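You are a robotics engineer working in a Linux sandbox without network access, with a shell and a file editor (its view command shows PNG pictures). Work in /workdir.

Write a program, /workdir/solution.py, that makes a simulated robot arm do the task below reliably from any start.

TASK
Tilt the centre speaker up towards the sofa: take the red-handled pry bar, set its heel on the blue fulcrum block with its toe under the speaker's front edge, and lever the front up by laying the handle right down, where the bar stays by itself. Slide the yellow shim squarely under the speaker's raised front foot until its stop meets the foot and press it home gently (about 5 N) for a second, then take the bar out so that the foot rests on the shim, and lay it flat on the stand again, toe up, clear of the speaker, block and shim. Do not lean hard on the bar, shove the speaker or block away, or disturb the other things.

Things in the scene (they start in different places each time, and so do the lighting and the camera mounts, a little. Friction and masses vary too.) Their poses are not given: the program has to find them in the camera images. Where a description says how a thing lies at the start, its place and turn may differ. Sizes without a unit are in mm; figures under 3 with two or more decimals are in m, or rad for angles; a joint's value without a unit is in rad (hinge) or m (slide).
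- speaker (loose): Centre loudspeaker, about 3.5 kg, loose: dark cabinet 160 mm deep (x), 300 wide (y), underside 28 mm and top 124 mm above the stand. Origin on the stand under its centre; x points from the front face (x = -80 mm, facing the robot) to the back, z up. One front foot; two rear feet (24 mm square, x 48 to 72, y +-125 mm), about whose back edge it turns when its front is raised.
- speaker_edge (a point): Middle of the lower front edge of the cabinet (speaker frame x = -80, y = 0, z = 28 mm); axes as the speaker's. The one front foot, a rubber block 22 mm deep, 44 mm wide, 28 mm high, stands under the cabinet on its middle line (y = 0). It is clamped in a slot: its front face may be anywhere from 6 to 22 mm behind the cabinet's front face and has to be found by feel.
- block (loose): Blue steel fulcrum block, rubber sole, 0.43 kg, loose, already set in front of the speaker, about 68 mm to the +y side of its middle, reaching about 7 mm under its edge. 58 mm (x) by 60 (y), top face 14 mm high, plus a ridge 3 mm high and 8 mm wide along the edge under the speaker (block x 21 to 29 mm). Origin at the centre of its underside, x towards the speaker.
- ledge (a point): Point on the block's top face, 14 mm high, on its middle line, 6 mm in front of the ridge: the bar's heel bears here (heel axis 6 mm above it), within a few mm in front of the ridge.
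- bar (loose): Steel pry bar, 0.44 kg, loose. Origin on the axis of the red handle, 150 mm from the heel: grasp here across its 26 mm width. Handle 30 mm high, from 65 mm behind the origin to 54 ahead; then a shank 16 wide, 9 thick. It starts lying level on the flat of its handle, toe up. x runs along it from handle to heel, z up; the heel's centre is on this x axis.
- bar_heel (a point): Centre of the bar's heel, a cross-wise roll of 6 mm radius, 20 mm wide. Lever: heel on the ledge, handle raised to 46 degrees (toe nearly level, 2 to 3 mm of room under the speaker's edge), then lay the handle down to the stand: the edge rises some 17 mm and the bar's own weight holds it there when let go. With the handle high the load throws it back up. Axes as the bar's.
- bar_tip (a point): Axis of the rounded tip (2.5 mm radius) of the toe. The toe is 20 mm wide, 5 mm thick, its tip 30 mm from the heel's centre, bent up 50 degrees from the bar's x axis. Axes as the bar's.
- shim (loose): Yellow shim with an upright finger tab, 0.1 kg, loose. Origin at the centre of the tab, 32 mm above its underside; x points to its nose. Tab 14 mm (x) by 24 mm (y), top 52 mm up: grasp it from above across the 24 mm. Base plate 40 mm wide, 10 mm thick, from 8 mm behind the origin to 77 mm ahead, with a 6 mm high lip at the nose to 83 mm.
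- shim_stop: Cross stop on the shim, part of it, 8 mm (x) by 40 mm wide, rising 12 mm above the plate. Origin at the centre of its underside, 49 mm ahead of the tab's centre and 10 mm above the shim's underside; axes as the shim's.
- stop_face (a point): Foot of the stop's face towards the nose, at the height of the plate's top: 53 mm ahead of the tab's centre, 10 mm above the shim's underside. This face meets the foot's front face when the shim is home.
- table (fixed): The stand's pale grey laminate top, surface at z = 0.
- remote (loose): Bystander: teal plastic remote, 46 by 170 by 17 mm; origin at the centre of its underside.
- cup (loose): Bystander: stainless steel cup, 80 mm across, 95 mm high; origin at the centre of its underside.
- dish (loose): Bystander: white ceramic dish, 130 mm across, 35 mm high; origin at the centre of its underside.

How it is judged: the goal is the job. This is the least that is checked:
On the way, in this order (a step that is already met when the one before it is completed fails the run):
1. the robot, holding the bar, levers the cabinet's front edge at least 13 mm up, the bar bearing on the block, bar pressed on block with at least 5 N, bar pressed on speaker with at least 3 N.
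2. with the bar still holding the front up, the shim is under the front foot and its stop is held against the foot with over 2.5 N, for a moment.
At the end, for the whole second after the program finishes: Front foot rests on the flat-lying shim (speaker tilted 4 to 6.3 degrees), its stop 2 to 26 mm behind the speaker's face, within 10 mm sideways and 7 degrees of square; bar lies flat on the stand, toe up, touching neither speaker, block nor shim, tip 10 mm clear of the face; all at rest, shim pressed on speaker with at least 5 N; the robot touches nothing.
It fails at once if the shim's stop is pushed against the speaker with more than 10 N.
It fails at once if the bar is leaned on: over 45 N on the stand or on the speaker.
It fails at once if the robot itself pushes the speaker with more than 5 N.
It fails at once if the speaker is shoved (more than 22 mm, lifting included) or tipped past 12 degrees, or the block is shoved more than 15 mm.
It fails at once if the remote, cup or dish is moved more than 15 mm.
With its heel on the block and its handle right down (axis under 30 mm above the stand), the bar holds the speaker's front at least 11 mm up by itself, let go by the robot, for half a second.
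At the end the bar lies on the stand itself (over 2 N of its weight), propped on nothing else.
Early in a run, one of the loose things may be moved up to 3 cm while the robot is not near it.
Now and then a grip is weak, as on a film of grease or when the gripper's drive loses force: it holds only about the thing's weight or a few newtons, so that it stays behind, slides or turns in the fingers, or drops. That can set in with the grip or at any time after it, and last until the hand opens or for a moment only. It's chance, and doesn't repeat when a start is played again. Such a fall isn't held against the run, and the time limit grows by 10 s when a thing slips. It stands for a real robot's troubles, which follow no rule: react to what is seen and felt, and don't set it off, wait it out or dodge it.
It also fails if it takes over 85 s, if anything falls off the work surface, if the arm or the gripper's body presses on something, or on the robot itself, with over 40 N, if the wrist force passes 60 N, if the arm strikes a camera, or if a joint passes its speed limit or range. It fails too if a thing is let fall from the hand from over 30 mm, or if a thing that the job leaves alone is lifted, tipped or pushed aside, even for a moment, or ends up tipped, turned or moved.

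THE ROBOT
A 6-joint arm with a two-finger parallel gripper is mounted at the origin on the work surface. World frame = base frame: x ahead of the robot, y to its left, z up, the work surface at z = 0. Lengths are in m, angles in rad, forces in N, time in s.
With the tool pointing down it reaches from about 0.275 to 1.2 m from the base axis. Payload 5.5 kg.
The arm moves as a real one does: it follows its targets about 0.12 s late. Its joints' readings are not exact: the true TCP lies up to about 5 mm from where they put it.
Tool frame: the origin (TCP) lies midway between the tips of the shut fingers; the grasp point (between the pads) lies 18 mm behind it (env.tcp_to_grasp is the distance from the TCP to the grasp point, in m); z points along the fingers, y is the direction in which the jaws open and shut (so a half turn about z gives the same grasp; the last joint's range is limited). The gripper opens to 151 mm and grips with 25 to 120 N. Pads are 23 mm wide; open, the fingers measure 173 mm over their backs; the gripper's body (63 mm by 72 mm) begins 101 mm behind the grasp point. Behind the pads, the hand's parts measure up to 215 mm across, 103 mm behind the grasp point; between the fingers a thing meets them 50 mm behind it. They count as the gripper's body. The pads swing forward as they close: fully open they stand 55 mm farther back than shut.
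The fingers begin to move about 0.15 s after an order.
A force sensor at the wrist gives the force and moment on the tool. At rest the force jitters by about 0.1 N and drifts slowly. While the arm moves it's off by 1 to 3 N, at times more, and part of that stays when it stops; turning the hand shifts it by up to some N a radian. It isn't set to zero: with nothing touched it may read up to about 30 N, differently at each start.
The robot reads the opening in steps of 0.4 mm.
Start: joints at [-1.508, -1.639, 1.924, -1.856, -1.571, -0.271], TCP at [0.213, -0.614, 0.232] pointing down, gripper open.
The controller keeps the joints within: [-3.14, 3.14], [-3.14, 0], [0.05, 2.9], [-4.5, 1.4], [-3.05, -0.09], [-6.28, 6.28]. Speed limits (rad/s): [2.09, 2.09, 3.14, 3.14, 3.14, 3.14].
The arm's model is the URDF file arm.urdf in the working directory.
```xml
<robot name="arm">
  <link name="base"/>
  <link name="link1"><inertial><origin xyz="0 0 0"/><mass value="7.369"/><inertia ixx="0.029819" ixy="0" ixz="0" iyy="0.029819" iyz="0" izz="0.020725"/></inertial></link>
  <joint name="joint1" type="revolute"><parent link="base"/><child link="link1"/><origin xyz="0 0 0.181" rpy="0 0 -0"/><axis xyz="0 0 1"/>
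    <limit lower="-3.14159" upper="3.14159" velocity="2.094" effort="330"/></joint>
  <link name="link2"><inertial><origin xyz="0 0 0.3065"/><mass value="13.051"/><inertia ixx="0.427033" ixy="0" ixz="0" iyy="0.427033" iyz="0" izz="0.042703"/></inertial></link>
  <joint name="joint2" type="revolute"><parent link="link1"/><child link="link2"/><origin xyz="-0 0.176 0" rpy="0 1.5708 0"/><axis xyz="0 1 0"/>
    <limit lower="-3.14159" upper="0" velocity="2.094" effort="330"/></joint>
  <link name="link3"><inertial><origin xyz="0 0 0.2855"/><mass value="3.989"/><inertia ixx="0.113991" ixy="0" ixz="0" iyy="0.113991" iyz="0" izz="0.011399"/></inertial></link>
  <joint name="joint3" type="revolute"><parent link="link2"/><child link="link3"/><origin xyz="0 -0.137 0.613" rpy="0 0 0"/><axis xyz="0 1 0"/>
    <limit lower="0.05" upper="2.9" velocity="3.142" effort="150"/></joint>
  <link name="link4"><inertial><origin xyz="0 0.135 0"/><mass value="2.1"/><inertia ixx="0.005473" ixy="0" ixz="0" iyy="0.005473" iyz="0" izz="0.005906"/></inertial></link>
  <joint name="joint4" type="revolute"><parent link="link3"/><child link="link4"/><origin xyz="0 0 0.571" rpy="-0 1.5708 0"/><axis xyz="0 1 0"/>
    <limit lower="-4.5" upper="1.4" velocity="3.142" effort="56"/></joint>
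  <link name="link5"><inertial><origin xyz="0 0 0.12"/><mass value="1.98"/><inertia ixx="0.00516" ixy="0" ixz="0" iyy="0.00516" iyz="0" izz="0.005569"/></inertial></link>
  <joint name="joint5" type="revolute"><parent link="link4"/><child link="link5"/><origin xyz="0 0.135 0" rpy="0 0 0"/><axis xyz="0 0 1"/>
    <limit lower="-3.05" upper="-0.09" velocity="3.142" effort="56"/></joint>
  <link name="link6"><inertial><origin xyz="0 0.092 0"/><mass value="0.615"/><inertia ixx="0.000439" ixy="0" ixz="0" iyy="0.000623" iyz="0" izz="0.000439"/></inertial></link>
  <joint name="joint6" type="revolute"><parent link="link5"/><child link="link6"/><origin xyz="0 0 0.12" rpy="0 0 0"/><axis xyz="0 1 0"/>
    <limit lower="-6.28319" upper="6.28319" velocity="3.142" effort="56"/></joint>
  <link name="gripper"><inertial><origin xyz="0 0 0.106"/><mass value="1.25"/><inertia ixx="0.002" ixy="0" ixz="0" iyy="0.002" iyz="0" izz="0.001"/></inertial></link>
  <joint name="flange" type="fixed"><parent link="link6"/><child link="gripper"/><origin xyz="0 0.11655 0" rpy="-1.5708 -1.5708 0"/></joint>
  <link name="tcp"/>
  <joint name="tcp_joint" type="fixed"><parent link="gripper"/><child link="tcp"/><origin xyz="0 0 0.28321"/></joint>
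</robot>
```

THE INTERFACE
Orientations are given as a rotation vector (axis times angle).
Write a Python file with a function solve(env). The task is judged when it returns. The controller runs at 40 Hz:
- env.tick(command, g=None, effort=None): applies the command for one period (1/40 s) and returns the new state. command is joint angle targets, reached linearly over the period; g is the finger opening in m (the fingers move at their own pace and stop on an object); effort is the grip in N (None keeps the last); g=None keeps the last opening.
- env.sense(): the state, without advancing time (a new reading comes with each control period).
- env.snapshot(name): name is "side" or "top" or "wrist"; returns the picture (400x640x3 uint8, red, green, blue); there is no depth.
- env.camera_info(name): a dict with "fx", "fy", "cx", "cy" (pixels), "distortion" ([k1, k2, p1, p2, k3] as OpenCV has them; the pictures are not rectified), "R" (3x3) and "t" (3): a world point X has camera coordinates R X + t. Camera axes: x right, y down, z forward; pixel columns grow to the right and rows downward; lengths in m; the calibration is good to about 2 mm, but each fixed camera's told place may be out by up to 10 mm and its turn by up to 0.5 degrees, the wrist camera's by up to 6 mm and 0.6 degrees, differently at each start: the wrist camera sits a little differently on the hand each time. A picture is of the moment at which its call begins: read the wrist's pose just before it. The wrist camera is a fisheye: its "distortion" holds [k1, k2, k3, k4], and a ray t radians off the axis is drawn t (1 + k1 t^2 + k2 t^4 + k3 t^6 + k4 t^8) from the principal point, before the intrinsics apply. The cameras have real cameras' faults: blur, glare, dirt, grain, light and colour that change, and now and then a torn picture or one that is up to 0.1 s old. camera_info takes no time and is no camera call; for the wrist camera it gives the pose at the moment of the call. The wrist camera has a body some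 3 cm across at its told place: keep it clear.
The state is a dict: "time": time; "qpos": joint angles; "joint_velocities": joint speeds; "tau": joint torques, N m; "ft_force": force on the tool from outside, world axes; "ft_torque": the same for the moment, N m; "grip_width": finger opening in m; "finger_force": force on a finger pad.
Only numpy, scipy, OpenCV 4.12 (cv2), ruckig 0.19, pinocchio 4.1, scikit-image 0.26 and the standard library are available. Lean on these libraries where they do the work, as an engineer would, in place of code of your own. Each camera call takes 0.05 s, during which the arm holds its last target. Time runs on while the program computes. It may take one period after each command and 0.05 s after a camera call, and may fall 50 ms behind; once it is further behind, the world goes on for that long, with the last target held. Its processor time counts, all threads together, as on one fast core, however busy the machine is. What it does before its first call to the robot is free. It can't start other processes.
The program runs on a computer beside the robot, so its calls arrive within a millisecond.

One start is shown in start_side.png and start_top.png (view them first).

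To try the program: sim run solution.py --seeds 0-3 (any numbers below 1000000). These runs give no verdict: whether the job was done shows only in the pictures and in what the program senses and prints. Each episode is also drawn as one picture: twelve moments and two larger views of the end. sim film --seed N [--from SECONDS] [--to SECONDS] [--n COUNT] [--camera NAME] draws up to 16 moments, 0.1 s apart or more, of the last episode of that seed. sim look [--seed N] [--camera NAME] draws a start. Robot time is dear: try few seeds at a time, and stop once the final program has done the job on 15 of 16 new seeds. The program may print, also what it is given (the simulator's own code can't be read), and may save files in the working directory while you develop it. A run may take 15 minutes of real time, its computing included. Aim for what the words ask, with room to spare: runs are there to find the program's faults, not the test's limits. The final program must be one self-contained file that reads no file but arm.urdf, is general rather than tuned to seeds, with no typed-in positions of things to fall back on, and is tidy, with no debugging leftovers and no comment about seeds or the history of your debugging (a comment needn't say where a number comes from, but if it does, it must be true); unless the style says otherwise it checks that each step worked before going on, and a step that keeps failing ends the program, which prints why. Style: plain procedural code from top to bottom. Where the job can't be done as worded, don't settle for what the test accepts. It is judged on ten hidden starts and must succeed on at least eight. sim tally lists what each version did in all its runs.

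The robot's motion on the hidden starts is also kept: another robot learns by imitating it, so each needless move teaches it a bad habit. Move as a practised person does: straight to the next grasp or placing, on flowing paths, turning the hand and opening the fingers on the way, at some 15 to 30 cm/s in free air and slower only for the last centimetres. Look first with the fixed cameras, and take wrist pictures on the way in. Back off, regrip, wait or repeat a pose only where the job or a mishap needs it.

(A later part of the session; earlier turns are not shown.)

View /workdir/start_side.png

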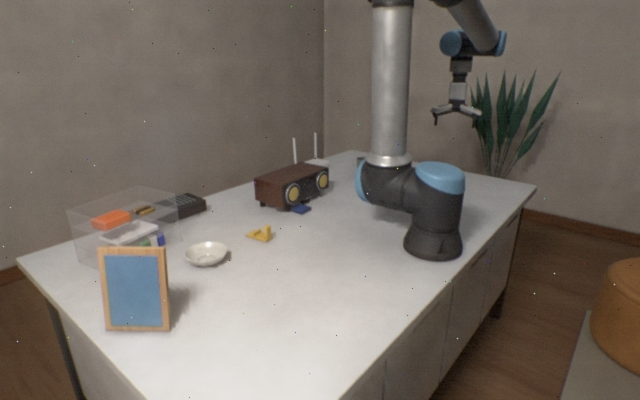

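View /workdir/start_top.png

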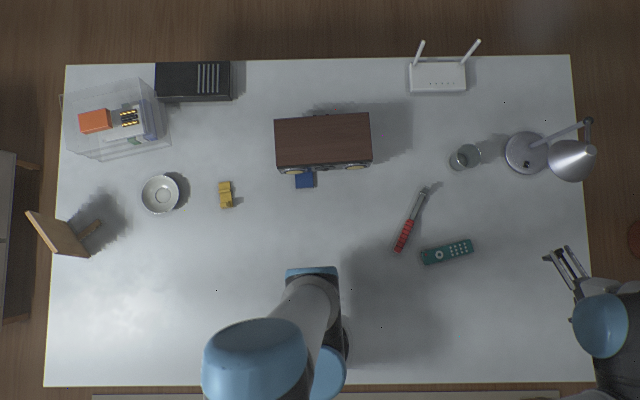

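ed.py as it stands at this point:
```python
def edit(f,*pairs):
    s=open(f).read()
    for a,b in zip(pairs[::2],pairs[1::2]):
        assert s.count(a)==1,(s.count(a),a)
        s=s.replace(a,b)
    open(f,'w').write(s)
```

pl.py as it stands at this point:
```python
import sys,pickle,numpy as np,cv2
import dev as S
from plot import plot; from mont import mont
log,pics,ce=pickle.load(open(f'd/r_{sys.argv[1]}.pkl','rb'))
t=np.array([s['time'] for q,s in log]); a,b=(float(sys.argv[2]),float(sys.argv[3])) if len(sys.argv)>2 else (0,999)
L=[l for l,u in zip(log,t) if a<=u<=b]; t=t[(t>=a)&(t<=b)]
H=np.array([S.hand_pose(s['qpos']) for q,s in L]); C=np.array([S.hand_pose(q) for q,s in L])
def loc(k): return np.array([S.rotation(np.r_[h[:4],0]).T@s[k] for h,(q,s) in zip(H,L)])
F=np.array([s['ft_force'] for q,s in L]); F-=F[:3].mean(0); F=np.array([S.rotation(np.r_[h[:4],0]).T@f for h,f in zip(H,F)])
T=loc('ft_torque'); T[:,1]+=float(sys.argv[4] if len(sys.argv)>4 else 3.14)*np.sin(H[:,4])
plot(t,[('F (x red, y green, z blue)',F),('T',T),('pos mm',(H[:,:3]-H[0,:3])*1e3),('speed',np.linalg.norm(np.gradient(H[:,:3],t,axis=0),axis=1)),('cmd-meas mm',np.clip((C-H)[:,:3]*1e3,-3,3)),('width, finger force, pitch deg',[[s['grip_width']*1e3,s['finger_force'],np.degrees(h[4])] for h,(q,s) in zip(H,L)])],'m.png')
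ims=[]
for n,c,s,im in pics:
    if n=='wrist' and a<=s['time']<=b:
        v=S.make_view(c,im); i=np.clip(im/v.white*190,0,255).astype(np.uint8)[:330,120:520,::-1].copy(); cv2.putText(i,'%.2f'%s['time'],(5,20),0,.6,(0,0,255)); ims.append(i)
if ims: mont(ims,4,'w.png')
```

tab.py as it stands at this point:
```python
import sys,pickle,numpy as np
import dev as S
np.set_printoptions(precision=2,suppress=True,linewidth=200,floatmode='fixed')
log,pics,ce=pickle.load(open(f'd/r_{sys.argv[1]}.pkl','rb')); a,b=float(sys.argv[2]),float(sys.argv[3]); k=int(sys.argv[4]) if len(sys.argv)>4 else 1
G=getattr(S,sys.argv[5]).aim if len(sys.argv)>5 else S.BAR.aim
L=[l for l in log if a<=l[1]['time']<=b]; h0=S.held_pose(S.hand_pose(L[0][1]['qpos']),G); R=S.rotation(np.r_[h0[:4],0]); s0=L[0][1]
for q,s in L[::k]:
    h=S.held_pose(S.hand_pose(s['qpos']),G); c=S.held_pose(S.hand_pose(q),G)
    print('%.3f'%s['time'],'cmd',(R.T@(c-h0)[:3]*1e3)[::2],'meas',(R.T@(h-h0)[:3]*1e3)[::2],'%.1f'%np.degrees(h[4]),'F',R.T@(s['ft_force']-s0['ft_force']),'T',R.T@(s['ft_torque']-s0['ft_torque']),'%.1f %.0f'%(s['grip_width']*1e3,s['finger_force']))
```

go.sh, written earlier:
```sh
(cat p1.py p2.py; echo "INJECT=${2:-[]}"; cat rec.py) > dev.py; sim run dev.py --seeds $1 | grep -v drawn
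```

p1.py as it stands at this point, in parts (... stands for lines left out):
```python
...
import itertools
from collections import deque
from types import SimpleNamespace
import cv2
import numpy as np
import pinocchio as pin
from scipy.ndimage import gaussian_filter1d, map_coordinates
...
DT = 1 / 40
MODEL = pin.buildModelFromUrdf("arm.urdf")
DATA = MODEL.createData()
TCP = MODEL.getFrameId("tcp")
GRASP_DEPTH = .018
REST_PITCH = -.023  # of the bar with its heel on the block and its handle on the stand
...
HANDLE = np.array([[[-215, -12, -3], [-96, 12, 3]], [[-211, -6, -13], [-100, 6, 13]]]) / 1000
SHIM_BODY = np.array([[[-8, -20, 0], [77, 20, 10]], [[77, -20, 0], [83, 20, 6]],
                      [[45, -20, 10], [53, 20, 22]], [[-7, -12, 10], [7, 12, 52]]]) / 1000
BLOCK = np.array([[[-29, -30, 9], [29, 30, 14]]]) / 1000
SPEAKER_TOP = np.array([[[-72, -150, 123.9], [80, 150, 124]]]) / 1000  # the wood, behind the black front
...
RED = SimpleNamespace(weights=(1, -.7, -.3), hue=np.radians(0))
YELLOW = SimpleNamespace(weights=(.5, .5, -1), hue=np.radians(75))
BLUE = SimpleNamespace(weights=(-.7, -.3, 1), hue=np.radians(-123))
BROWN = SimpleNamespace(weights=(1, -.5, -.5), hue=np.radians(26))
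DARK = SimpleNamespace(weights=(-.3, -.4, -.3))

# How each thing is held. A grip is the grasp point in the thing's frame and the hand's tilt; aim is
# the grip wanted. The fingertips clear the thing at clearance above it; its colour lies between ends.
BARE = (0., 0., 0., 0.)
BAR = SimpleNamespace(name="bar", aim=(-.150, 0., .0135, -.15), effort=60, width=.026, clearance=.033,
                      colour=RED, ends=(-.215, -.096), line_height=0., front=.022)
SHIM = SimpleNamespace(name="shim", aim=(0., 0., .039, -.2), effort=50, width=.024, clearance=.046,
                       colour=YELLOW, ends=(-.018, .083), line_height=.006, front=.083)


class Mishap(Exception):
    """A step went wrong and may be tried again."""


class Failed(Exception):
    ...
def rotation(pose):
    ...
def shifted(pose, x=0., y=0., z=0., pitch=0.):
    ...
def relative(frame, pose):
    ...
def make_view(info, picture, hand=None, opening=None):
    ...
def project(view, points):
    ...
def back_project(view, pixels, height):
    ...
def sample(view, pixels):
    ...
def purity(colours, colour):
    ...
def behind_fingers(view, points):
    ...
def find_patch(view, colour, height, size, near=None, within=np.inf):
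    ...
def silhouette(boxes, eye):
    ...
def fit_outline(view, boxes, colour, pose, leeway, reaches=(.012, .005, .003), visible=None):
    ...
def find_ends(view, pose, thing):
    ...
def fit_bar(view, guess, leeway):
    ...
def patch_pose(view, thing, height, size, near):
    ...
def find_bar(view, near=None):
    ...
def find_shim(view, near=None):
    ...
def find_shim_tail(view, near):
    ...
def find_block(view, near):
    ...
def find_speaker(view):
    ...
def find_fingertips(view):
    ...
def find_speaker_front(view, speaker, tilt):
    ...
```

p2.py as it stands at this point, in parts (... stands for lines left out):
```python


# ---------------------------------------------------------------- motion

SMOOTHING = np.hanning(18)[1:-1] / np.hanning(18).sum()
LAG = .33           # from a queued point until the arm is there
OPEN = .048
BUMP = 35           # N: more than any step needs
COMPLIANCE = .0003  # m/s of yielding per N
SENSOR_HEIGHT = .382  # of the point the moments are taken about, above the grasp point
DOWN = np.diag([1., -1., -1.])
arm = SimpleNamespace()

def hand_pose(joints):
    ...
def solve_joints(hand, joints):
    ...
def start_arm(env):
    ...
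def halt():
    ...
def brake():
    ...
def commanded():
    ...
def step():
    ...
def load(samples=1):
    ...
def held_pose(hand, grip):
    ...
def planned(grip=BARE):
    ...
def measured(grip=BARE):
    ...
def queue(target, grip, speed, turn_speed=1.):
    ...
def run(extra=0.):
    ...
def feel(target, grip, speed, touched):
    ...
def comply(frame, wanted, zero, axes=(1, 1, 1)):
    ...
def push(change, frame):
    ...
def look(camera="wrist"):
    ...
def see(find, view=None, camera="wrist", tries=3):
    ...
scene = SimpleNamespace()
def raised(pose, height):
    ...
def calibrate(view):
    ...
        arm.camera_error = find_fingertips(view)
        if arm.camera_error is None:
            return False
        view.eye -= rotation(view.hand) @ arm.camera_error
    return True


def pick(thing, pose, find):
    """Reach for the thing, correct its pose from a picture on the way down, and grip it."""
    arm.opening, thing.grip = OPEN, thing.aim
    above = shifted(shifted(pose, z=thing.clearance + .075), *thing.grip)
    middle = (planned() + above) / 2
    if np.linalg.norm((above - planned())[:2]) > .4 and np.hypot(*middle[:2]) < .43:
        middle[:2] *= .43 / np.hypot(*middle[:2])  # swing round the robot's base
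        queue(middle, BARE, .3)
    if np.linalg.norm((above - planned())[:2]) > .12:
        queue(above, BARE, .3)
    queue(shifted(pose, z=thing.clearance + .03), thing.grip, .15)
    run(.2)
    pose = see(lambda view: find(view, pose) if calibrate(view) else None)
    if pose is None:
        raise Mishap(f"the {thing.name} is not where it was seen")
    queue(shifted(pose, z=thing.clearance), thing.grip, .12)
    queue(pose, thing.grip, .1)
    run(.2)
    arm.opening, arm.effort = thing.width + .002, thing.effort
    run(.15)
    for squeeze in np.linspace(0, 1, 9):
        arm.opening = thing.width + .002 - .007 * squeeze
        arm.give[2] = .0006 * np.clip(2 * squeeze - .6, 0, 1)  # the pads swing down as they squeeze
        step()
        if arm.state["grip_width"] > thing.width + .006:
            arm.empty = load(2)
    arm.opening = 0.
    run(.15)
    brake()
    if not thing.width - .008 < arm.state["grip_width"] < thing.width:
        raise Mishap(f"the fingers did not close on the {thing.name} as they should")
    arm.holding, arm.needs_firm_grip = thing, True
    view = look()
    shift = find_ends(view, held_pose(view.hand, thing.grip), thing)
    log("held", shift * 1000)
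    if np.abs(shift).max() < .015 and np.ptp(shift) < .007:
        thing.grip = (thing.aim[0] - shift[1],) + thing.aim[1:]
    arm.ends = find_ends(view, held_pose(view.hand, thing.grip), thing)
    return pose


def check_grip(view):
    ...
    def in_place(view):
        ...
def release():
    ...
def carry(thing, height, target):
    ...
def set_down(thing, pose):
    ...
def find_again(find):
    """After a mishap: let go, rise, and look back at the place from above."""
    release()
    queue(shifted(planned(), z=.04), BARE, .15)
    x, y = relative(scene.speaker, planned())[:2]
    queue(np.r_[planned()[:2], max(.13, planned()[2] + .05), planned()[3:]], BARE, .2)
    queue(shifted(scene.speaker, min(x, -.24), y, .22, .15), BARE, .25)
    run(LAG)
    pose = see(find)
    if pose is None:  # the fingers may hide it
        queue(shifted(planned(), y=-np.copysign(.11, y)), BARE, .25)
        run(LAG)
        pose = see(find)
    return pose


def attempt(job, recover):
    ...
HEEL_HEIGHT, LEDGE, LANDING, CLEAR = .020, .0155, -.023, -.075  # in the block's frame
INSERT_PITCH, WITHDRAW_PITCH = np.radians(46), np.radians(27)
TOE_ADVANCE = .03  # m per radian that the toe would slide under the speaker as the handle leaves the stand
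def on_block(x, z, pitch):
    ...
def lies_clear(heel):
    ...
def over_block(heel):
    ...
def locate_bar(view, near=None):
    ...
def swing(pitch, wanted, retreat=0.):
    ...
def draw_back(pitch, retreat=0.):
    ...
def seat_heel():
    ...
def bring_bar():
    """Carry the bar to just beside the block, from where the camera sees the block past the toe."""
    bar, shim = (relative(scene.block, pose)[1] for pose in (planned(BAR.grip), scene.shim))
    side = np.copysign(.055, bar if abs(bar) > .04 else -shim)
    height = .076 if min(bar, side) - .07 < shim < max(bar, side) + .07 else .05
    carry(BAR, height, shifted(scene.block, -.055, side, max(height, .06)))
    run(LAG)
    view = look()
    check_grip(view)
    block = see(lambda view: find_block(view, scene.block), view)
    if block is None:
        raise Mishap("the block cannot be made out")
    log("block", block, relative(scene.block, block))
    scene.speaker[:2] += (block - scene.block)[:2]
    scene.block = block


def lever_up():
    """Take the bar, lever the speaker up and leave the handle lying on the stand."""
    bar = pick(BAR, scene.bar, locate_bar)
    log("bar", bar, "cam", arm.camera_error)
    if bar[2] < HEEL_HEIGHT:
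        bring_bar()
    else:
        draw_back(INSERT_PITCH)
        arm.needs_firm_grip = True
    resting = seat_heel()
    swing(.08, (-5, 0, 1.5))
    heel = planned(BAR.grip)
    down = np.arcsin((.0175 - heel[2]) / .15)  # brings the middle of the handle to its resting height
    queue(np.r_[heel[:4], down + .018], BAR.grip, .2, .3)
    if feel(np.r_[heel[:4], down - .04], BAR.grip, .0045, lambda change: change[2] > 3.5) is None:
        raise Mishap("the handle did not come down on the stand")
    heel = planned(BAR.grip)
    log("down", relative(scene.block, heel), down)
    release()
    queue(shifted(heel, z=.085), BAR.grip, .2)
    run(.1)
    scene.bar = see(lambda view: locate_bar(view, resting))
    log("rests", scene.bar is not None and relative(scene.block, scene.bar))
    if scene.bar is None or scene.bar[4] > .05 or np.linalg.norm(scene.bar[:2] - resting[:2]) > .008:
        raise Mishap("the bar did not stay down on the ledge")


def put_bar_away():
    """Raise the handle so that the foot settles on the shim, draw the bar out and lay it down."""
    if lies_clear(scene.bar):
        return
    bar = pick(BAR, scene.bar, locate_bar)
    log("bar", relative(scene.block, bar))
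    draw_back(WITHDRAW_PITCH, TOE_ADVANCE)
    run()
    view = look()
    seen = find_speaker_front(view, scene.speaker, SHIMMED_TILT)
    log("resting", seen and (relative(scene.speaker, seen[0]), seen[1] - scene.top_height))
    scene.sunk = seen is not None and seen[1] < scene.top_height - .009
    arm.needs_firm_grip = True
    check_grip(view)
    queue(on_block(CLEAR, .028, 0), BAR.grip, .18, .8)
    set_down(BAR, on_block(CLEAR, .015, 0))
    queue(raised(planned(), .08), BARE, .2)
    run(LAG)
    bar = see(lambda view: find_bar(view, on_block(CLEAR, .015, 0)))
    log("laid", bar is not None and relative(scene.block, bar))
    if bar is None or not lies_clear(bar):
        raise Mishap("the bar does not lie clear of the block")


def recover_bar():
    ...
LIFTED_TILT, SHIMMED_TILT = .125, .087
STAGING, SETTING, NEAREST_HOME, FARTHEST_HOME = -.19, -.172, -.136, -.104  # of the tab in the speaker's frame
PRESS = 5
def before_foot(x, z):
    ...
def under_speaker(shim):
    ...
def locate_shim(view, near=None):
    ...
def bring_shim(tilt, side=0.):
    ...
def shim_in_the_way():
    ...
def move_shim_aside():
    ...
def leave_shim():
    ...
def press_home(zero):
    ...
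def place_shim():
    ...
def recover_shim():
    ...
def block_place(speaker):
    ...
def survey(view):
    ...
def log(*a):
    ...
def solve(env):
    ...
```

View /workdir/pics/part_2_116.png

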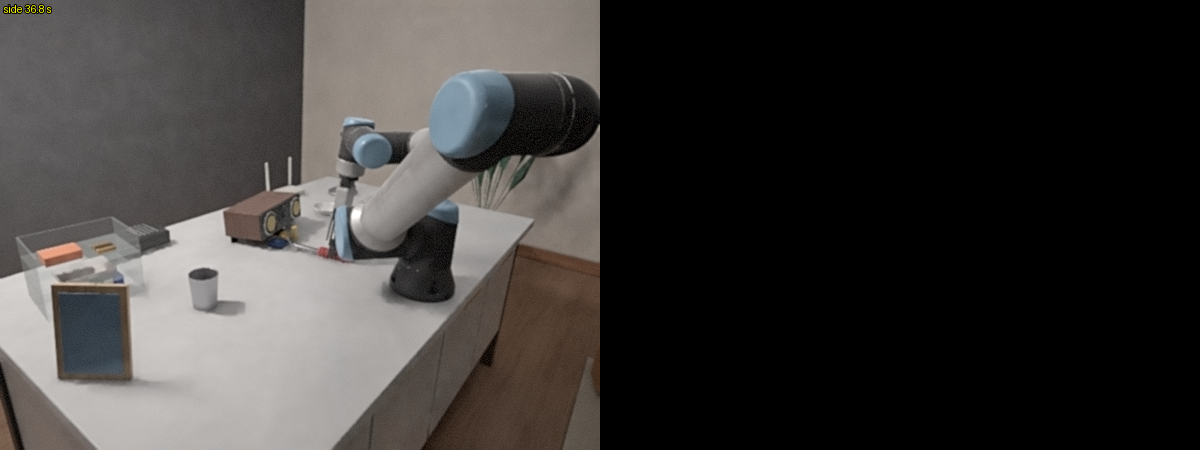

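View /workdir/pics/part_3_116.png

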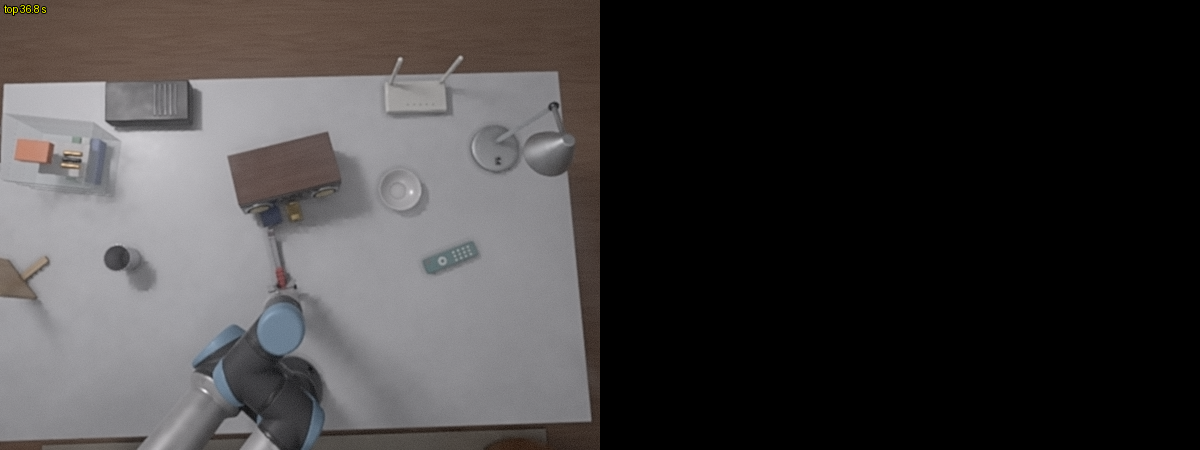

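```bash
cd /workdir; python3 - <<'E'
from ed import edit
edit('p1.py',"aim=(0., 0., .039, -.2), effort=50, width=.024, clearance=.046","aim=(0., 0., .051, -.2), effort=50, width=.024, clearance=.034","ends=(-.018, .083)","ends=(-.019, .083)")
edit('p2.py',"OPEN = .048","OPEN = .042","> .036:","> OPEN - .006:",
"def pick(thing, pose, find):","def pick(thing, pose, find, upright=False):",
"arm.opening, thing.grip = OPEN, thing.aim\n","arm.opening, thing.grip = OPEN, thing.aim[:3] + (0. if upright else thing.aim[3],)\n",
"thing.grip = (thing.aim[0] - shift[1],) + thing.aim[1:]","thing.grip = (thing.grip[0] - shift[1],) + thing.grip[1:]",
'''    bar = pick(BAR, scene.bar, locate_bar)
    log("bar", relative(''','''    bar = pick(BAR, scene.bar, locate_bar, upright=True)  # keeps the wrist away from the base
    log("bar", relative(''',
"    run(LAG)\n    view = look()\n    check_grip(view)\n    block","    run(.4)\n    view = look()\n    check_grip(view)\n    block",
'''    """After a mishap: let go, rise, and look back at the place from above."""
    release()
    queue(shifted(planned(), z=.04), BARE, .15)
    x, y = relative(scene.speaker, planned())[:2]
    queue(np.r_[planned()[:2], max(.13, planned()[2] + .05), planned()[3:]], BARE, .2)
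    queue(shifted(scene.speaker, min(x, -.24), y, .22, .15), BARE, .25)
    run(LAG)
    pose = see(find)
    if pose is None:  # the fingers may hide it
        queue(shifted(planned(), y=-np.copysign(.11, y)), BARE, .25)
        run(LAG)
        pose = see(find)
    return pose
''','''    """After a mishap: let go, rise and look; if need be from higher up, and then from the side."""
    release()
    queue(shifted(planned(), z=.075), BARE, .15)
    run(LAG)
    pose = find(look())
    x, y = relative(scene.speaker, planned())[:2]
    for side in (y, y - np.copysign(.11, y)):
        if pose is None:
            queue(shifted(scene.speaker, min(x, -.24), side, .22, .15), BARE, .25)
            run(LAG)
            pose = see(find)
    return pose
''',
'''    if not thing.width - .008 < arm.state["grip_width"] < thing.width:
''','''    if thing is BAR and thing.width < arm.state["grip_width"] < .031 and arm.state["finger_force"] > .8 * thing.effort:
        find_again(find)
        raise Failed("the bar has fallen on its side")
    if not thing.width - .008 < arm.state["grip_width"] < thing.width:
''')
E
bash go.sh 117 > o.txt;  bash go.sh 8 "[(2,.9,.5,.006),(3,6.2,.5,.006),(5,1.9,.5,.006)]" >> o.txt; bash go.sh 9 "[(1,4.6,.5,.006),(3,.2,9,.0002),(5,.3,9,.0000)]" >> o.txt; grep -v ends o.txt
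```

```text
seed 117: ran (38.65 s)
  peaks (forces smoothed over 0.04 s; joint_speed as a share of its limit): {'wrist_N': 19.01, 'joint_speed': 0.44}
  printed:
      4.97 held [2.  0.5]
      4.97 bar [ 0.5262  0.2328  0.015  -0.0144  0.    ] cam [ 0.0033 -0.0014 -0.0005]
      6.45 block [ 0.6172  0.0061  0.     -0.0637  0.    ] [ 0.0075 -0.0051  0.     -0.003   0.    ]
      8.70 touch [-0.0232  0.      0.0234  0.0001  0.8032]
      10.60 ridge [ 0.0145  0.      0.0241 -0.      0.8032]
      13.22 down [ 0.0127 -0.      0.0226 -0.0003 -0.0333] -0.044659925643120504
      14.03 rests [ 0.0114 -0.0017  0.02   -0.0173 -0.023 ]
      17.32 held [ 4.  -1.5]
      17.32 shim [ 0.5509 -0.3725  0.     -0.0641  0.    ]
      19.65 speaker [-0.0067  0.0014  0.      0.0427  0.    ] -0.0051591794123521575
      21.07 touch [-0.172   0.      0.0001 -0.     -0.    ]
      26.85 stop [-0.1132  0.      0.0005 -0.      0.0003]
      28.77 pressed [0.0008 0.     0.0005 0.     0.    ]
      31.80 held [1.  0.5]
      31.80 bar [ 0.0104 -0.0014  0.02   -0.0175 -0.023 ]
      33.42 resting (array([-0.005 ,  0.0025,  0.    ,  0.0004,  0.    ]), np.float64(0.0012333996348060528))
      35.05 set down at 0.0007752627152349811
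      36.02 laid [-0.0771  0.0013  0.015   0.0022  0.    ]
    Done: the speaker rests on the shim and the bar lies on the stand.
    block moved [-0.0036 -0.0027  0.0012]
    END 36.0s stop behind face 23.3 side 1.3 yaw -1.2 deg (fit 0.96) top dz -5.4; speaker moved since [-0.      0.0005 -0.    ]
    d/r_6954.pkl
1 run
seed 8: ran (38.78 s)
  peaks (forces smoothed over 0.04 s; joint_speed as a share of its limit): {'wrist_N': 19.77, 'joint_speed': 0.41}
  printed:
      5.00 held [-2.   0.5]
      5.00 bar [0.5757 0.2525 0.015  0.0259 0.    ] cam [-0.0024  0.0005  0.0004]
      6.42 block [0.5998 0.1227 0.     0.0881 0.    ] [ 0.0067  0.0069  0.     -0.0268  0.    ]
      8.72 touch [-0.0232  0.      0.0226  0.      0.8033]
      10.43 ridge [0.0109 0.     0.0233 0.     0.8033]
      13.10 down [ 0.0099  0.      0.0222 -0.0002 -0.0318] -0.04071545414444678
      13.88 rests [ 0.0094 -0.0008  0.02   -0.0142 -0.023 ]
      17.12 held [2. 0.]
      17.12 shim [ 0.4262 -0.2593  0.     -0.0178  0.    ]
    18.2 s: the grip on the shim slackened
    18.8 s: the shim slipped out of the fingers
      22.05 held [ 1.5 -0.5]
      22.05 shim [ 0.4563 -0.151   0.      0.0156  0.    ]
      23.90 speaker [-0.0076  0.0028  0.      0.0286  0.    ] -0.004843456555027709
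      25.20 touch [-0.172   0.      0.0007  0.     -0.    ]
    28.4 s: the grip on the shim slackened
      31.25 held [  1.  -43.5]
      31.25 shim [0.5774 0.0514 0.     0.1496 0.    ]
    31.4 s: the grip on the shim slackened
      34.33 held [ -2. -46.]
      34.33 shim [0.5792 0.0525 0.     0.1449 0.    ]
    36.4 s: the grip on the shim slackened
    Stopped: place_shim keeps failing: the grip on the shim slackened.
    block moved [ 0.0005 -0.0002 -0.0103]
    END 36.4s stop behind face 3.5 side 2.2 yaw -0.3 deg (fit 0.68) top dz 4.6; speaker moved since [ 0.0043 -0.0007  0.0005]
    d/r_9577.pkl
1 run
seed 9: ran (37.75 s)
  peaks (forces smoothed over 0.04 s; joint_speed as a share of its limit): {'wrist_N': 24.87, 'joint_speed': 0.37}
  printed:
      5.53 held [-3.  1.]
      5.53 bar [ 0.5916  0.367   0.015  -0.1046  0.    ] cam [-0.0001 -0.0039  0.    ]
      7.22 block [ 0.5816  0.0912  0.     -0.1871  0.    ] [-0.0015  0.0024  0.     -0.0129  0.    ]
      9.57 touch [-0.0232 -0.      0.0219  0.      0.8032]
    10.3 s: the grip on the bar slackened
    10.9 s: the bar slipped out of the fingers
      14.12 held [-8.5 -0.5]
      14.12 bar [ 0.5709  0.0933  0.02   -0.2062  0.479 ] cam [-0.0001 -0.0039  0.    ]
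      16.30 touch [-0.0232 -0.      0.0215  0.0001  0.8032]
      16.35 ridge [-0.0235 -0.      0.0209 -0.      0.8037]
    16.4 s: the heel did not come to the ridge
      19.55 set down at -0.0031699160396789286
      22.40 held [-5.5 -2. ]
      22.40 bar [ 0.5084  0.1051  0.015  -0.1931  0.    ] cam [-0.0001 -0.0039  0.    ]
    22.8 s: the grip on the bar slackened
      23.30 set down at 0.021422533047056075
      23.88 set down at 0.021513868867734896
      26.85 held [-3.   0.5]
      26.85 bar [ 0.5064  0.1084  0.015  -0.1594  0.    ] cam [-0.0001 -0.0039  0.    ]
      27.90 block [ 0.5826  0.0933  0.     -0.193   0.    ] [ 0.0006  0.0022  0.     -0.006   0.    ]
      30.23 touch [-0.0232 -0.      0.0222 -0.      0.8032]
      31.93 ridge [0.0108 0.     0.0229 0.     0.8034]
      34.55 down [ 0.009  -0.      0.0216  0.0002 -0.0275] -0.038237399127640744
      35.33 rests [ 0.0083 -0.0003  0.02   -0.007   0.0858]
    35.3 s: the bar did not stay down on the ledge
    Stopped: lever_up keeps failing: the bar did not stay down on the ledge.
    block moved [-0.0017 -0.0019 -0.0226]
    END 35.3s stop behind face -3.5 side -370.1 yaw -8.1 deg (fit 1.00) top dz 7.0; speaker moved since [-0.0093 -0.0035  0.0621]
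    d/r_9155.pkl
1 run
```

```bash
cd /workdir; python3 pl.py 9577 16 37 3.29; python3 tab.py 9577 31.0 31.8 2 SHIM
```

View /workdir/m.png

View /workdir/w.png

```text
31.000 cmd [0.13 0.12] meas [0.00 0.00] 0.0 F [0.00 0.00 0.00] T [0.00 0.00 0.00] 26.3 0
31.050 cmd [0.13 0.42] meas [ 0.01 -0.05] 0.0 F [0.23 0.07 0.11] T [ 0.00  0.00 -0.01] 25.9 0
31.100 cmd [0.13 0.48] meas [0.03 0.10] 0.0 F [0.25 0.22 0.41] T [ 0.02 -0.00  0.00] 24.4 0
31.150 cmd [0.13 0.48] meas [0.12 0.33] -0.0 F [0.74 0.03 0.23] T [-0.00 -0.06 -0.01] 23.2 17
31.200 cmd [0.13 0.48] meas [0.26 0.54] -0.0 F [0.59 0.27 1.50] T [ 0.04 -0.11  0.01] 22.0 38
31.250 cmd [0.13 0.48] meas [0.32 0.63] -0.0 F [-0.07  0.01  2.18] T [ 0.04 -0.10  0.01] 21.2 50
31.350 cmd [0.12 0.48] meas [0.34 0.66] -0.0 F [0.14 0.07 2.05] T [ 0.01 -0.18 -0.00] 21.2 50
31.400 cmd [0.08 0.49] meas [0.34 0.65] -0.0 F [ 0.34 -0.05  1.89] T [-0.01 -0.24 -0.01] 21.2 50
31.450 cmd [-0.05  0.52] meas [0.19 0.56] -0.0 F [ 0.03 -0.15 -0.51] T [ 0.01  0.03 -0.00] 22.4 29
31.500 cmd [-0.28  0.56] meas [0.06 0.50] -0.0 F [ 0.56  0.14 -0.10] T [ 0.01 -0.04 -0.00] 22.8 25
31.550 cmd [-0.60  0.63] meas [-0.08  0.50] 0.0 F [ 0.67 -0.07 -0.05] T [ 0.01 -0.02 -0.01] 22.8 24
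31.600 cmd [-0.95  0.70] meas [-0.31  0.53] 0.0 F [0.77 0.41 0.11] T [ 0.02  0.01 -0.01] 22.8 24
31.650 cmd [-1.23  0.75] meas [-0.61  0.57] 0.0 F [0.31 0.36 0.58] T [-0.01 -0.01 -0.01] 29.1 0
31.700 cmd [-1.41  0.79] meas [-0.87  0.65] 0.0 F [0.31 0.37 0.90] T [-0.00  0.01 -0.01] 36.9 0
31.750 cmd [-1.51  0.89] meas [-1.11  0.73] -0.0 F [0.38 0.25 0.74] T [-0.00  0.01  0.01] 41.7 0
31.800 cmd [-1.64  1.47] meas [-1.35  0.75] 0.0 F [ 0.42 -0.00  0.21] T [-0.01  0.01 -0.00] 42.1 0
```

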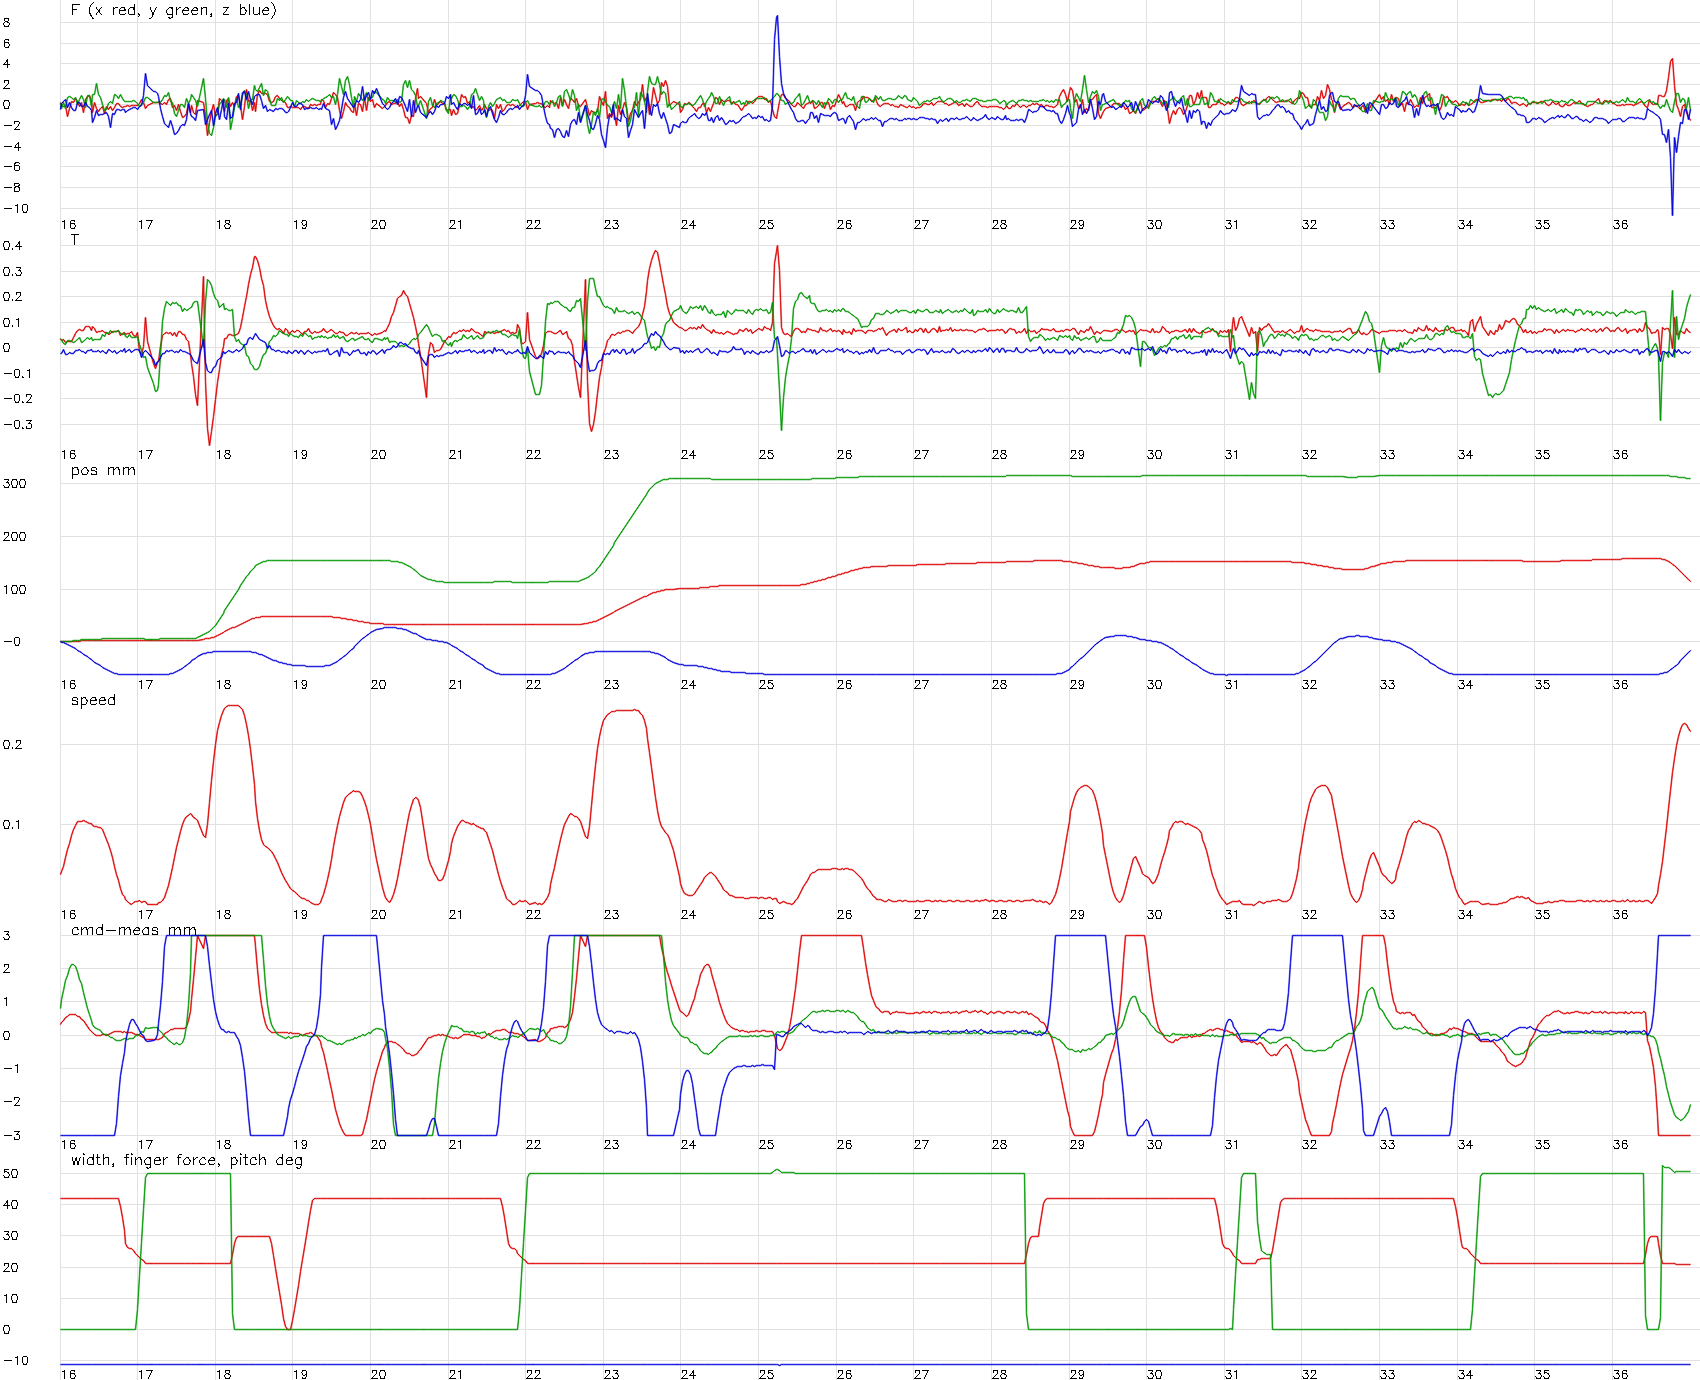

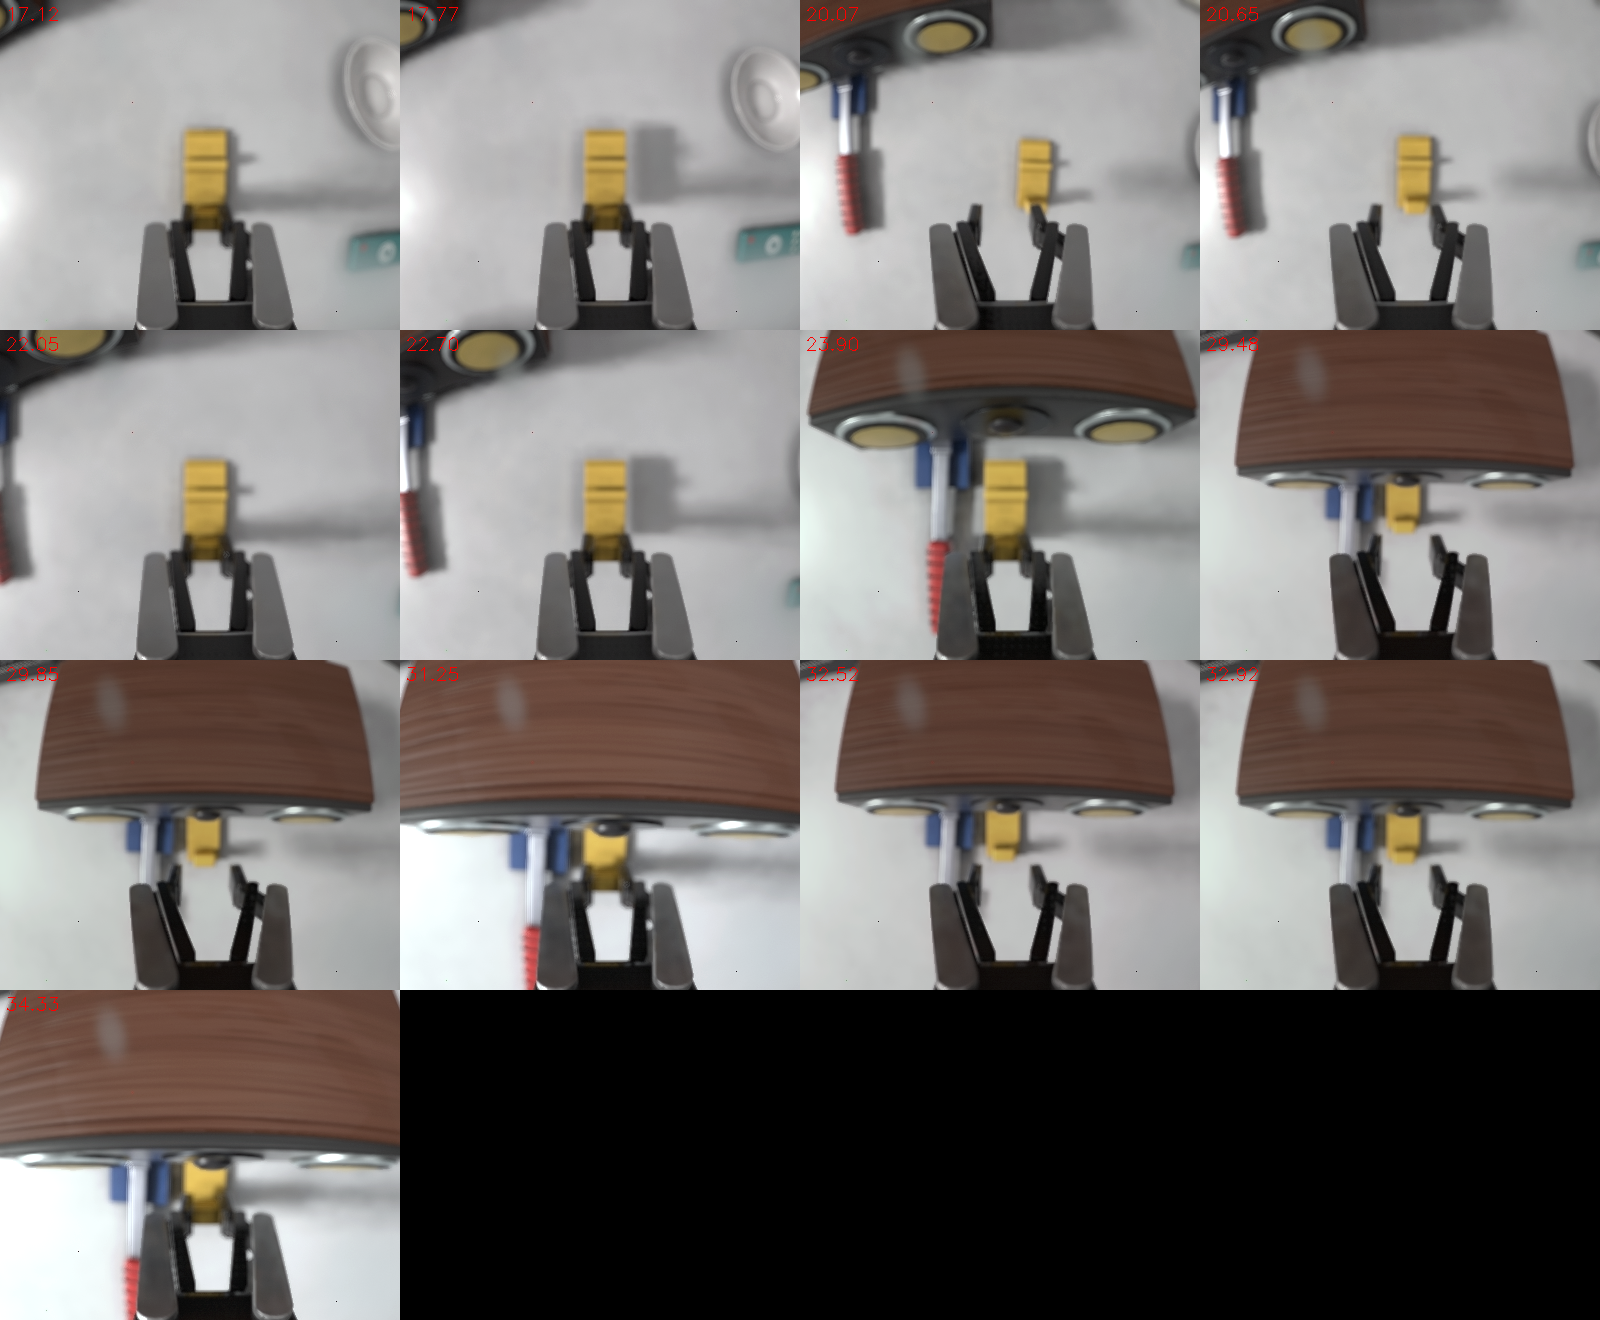

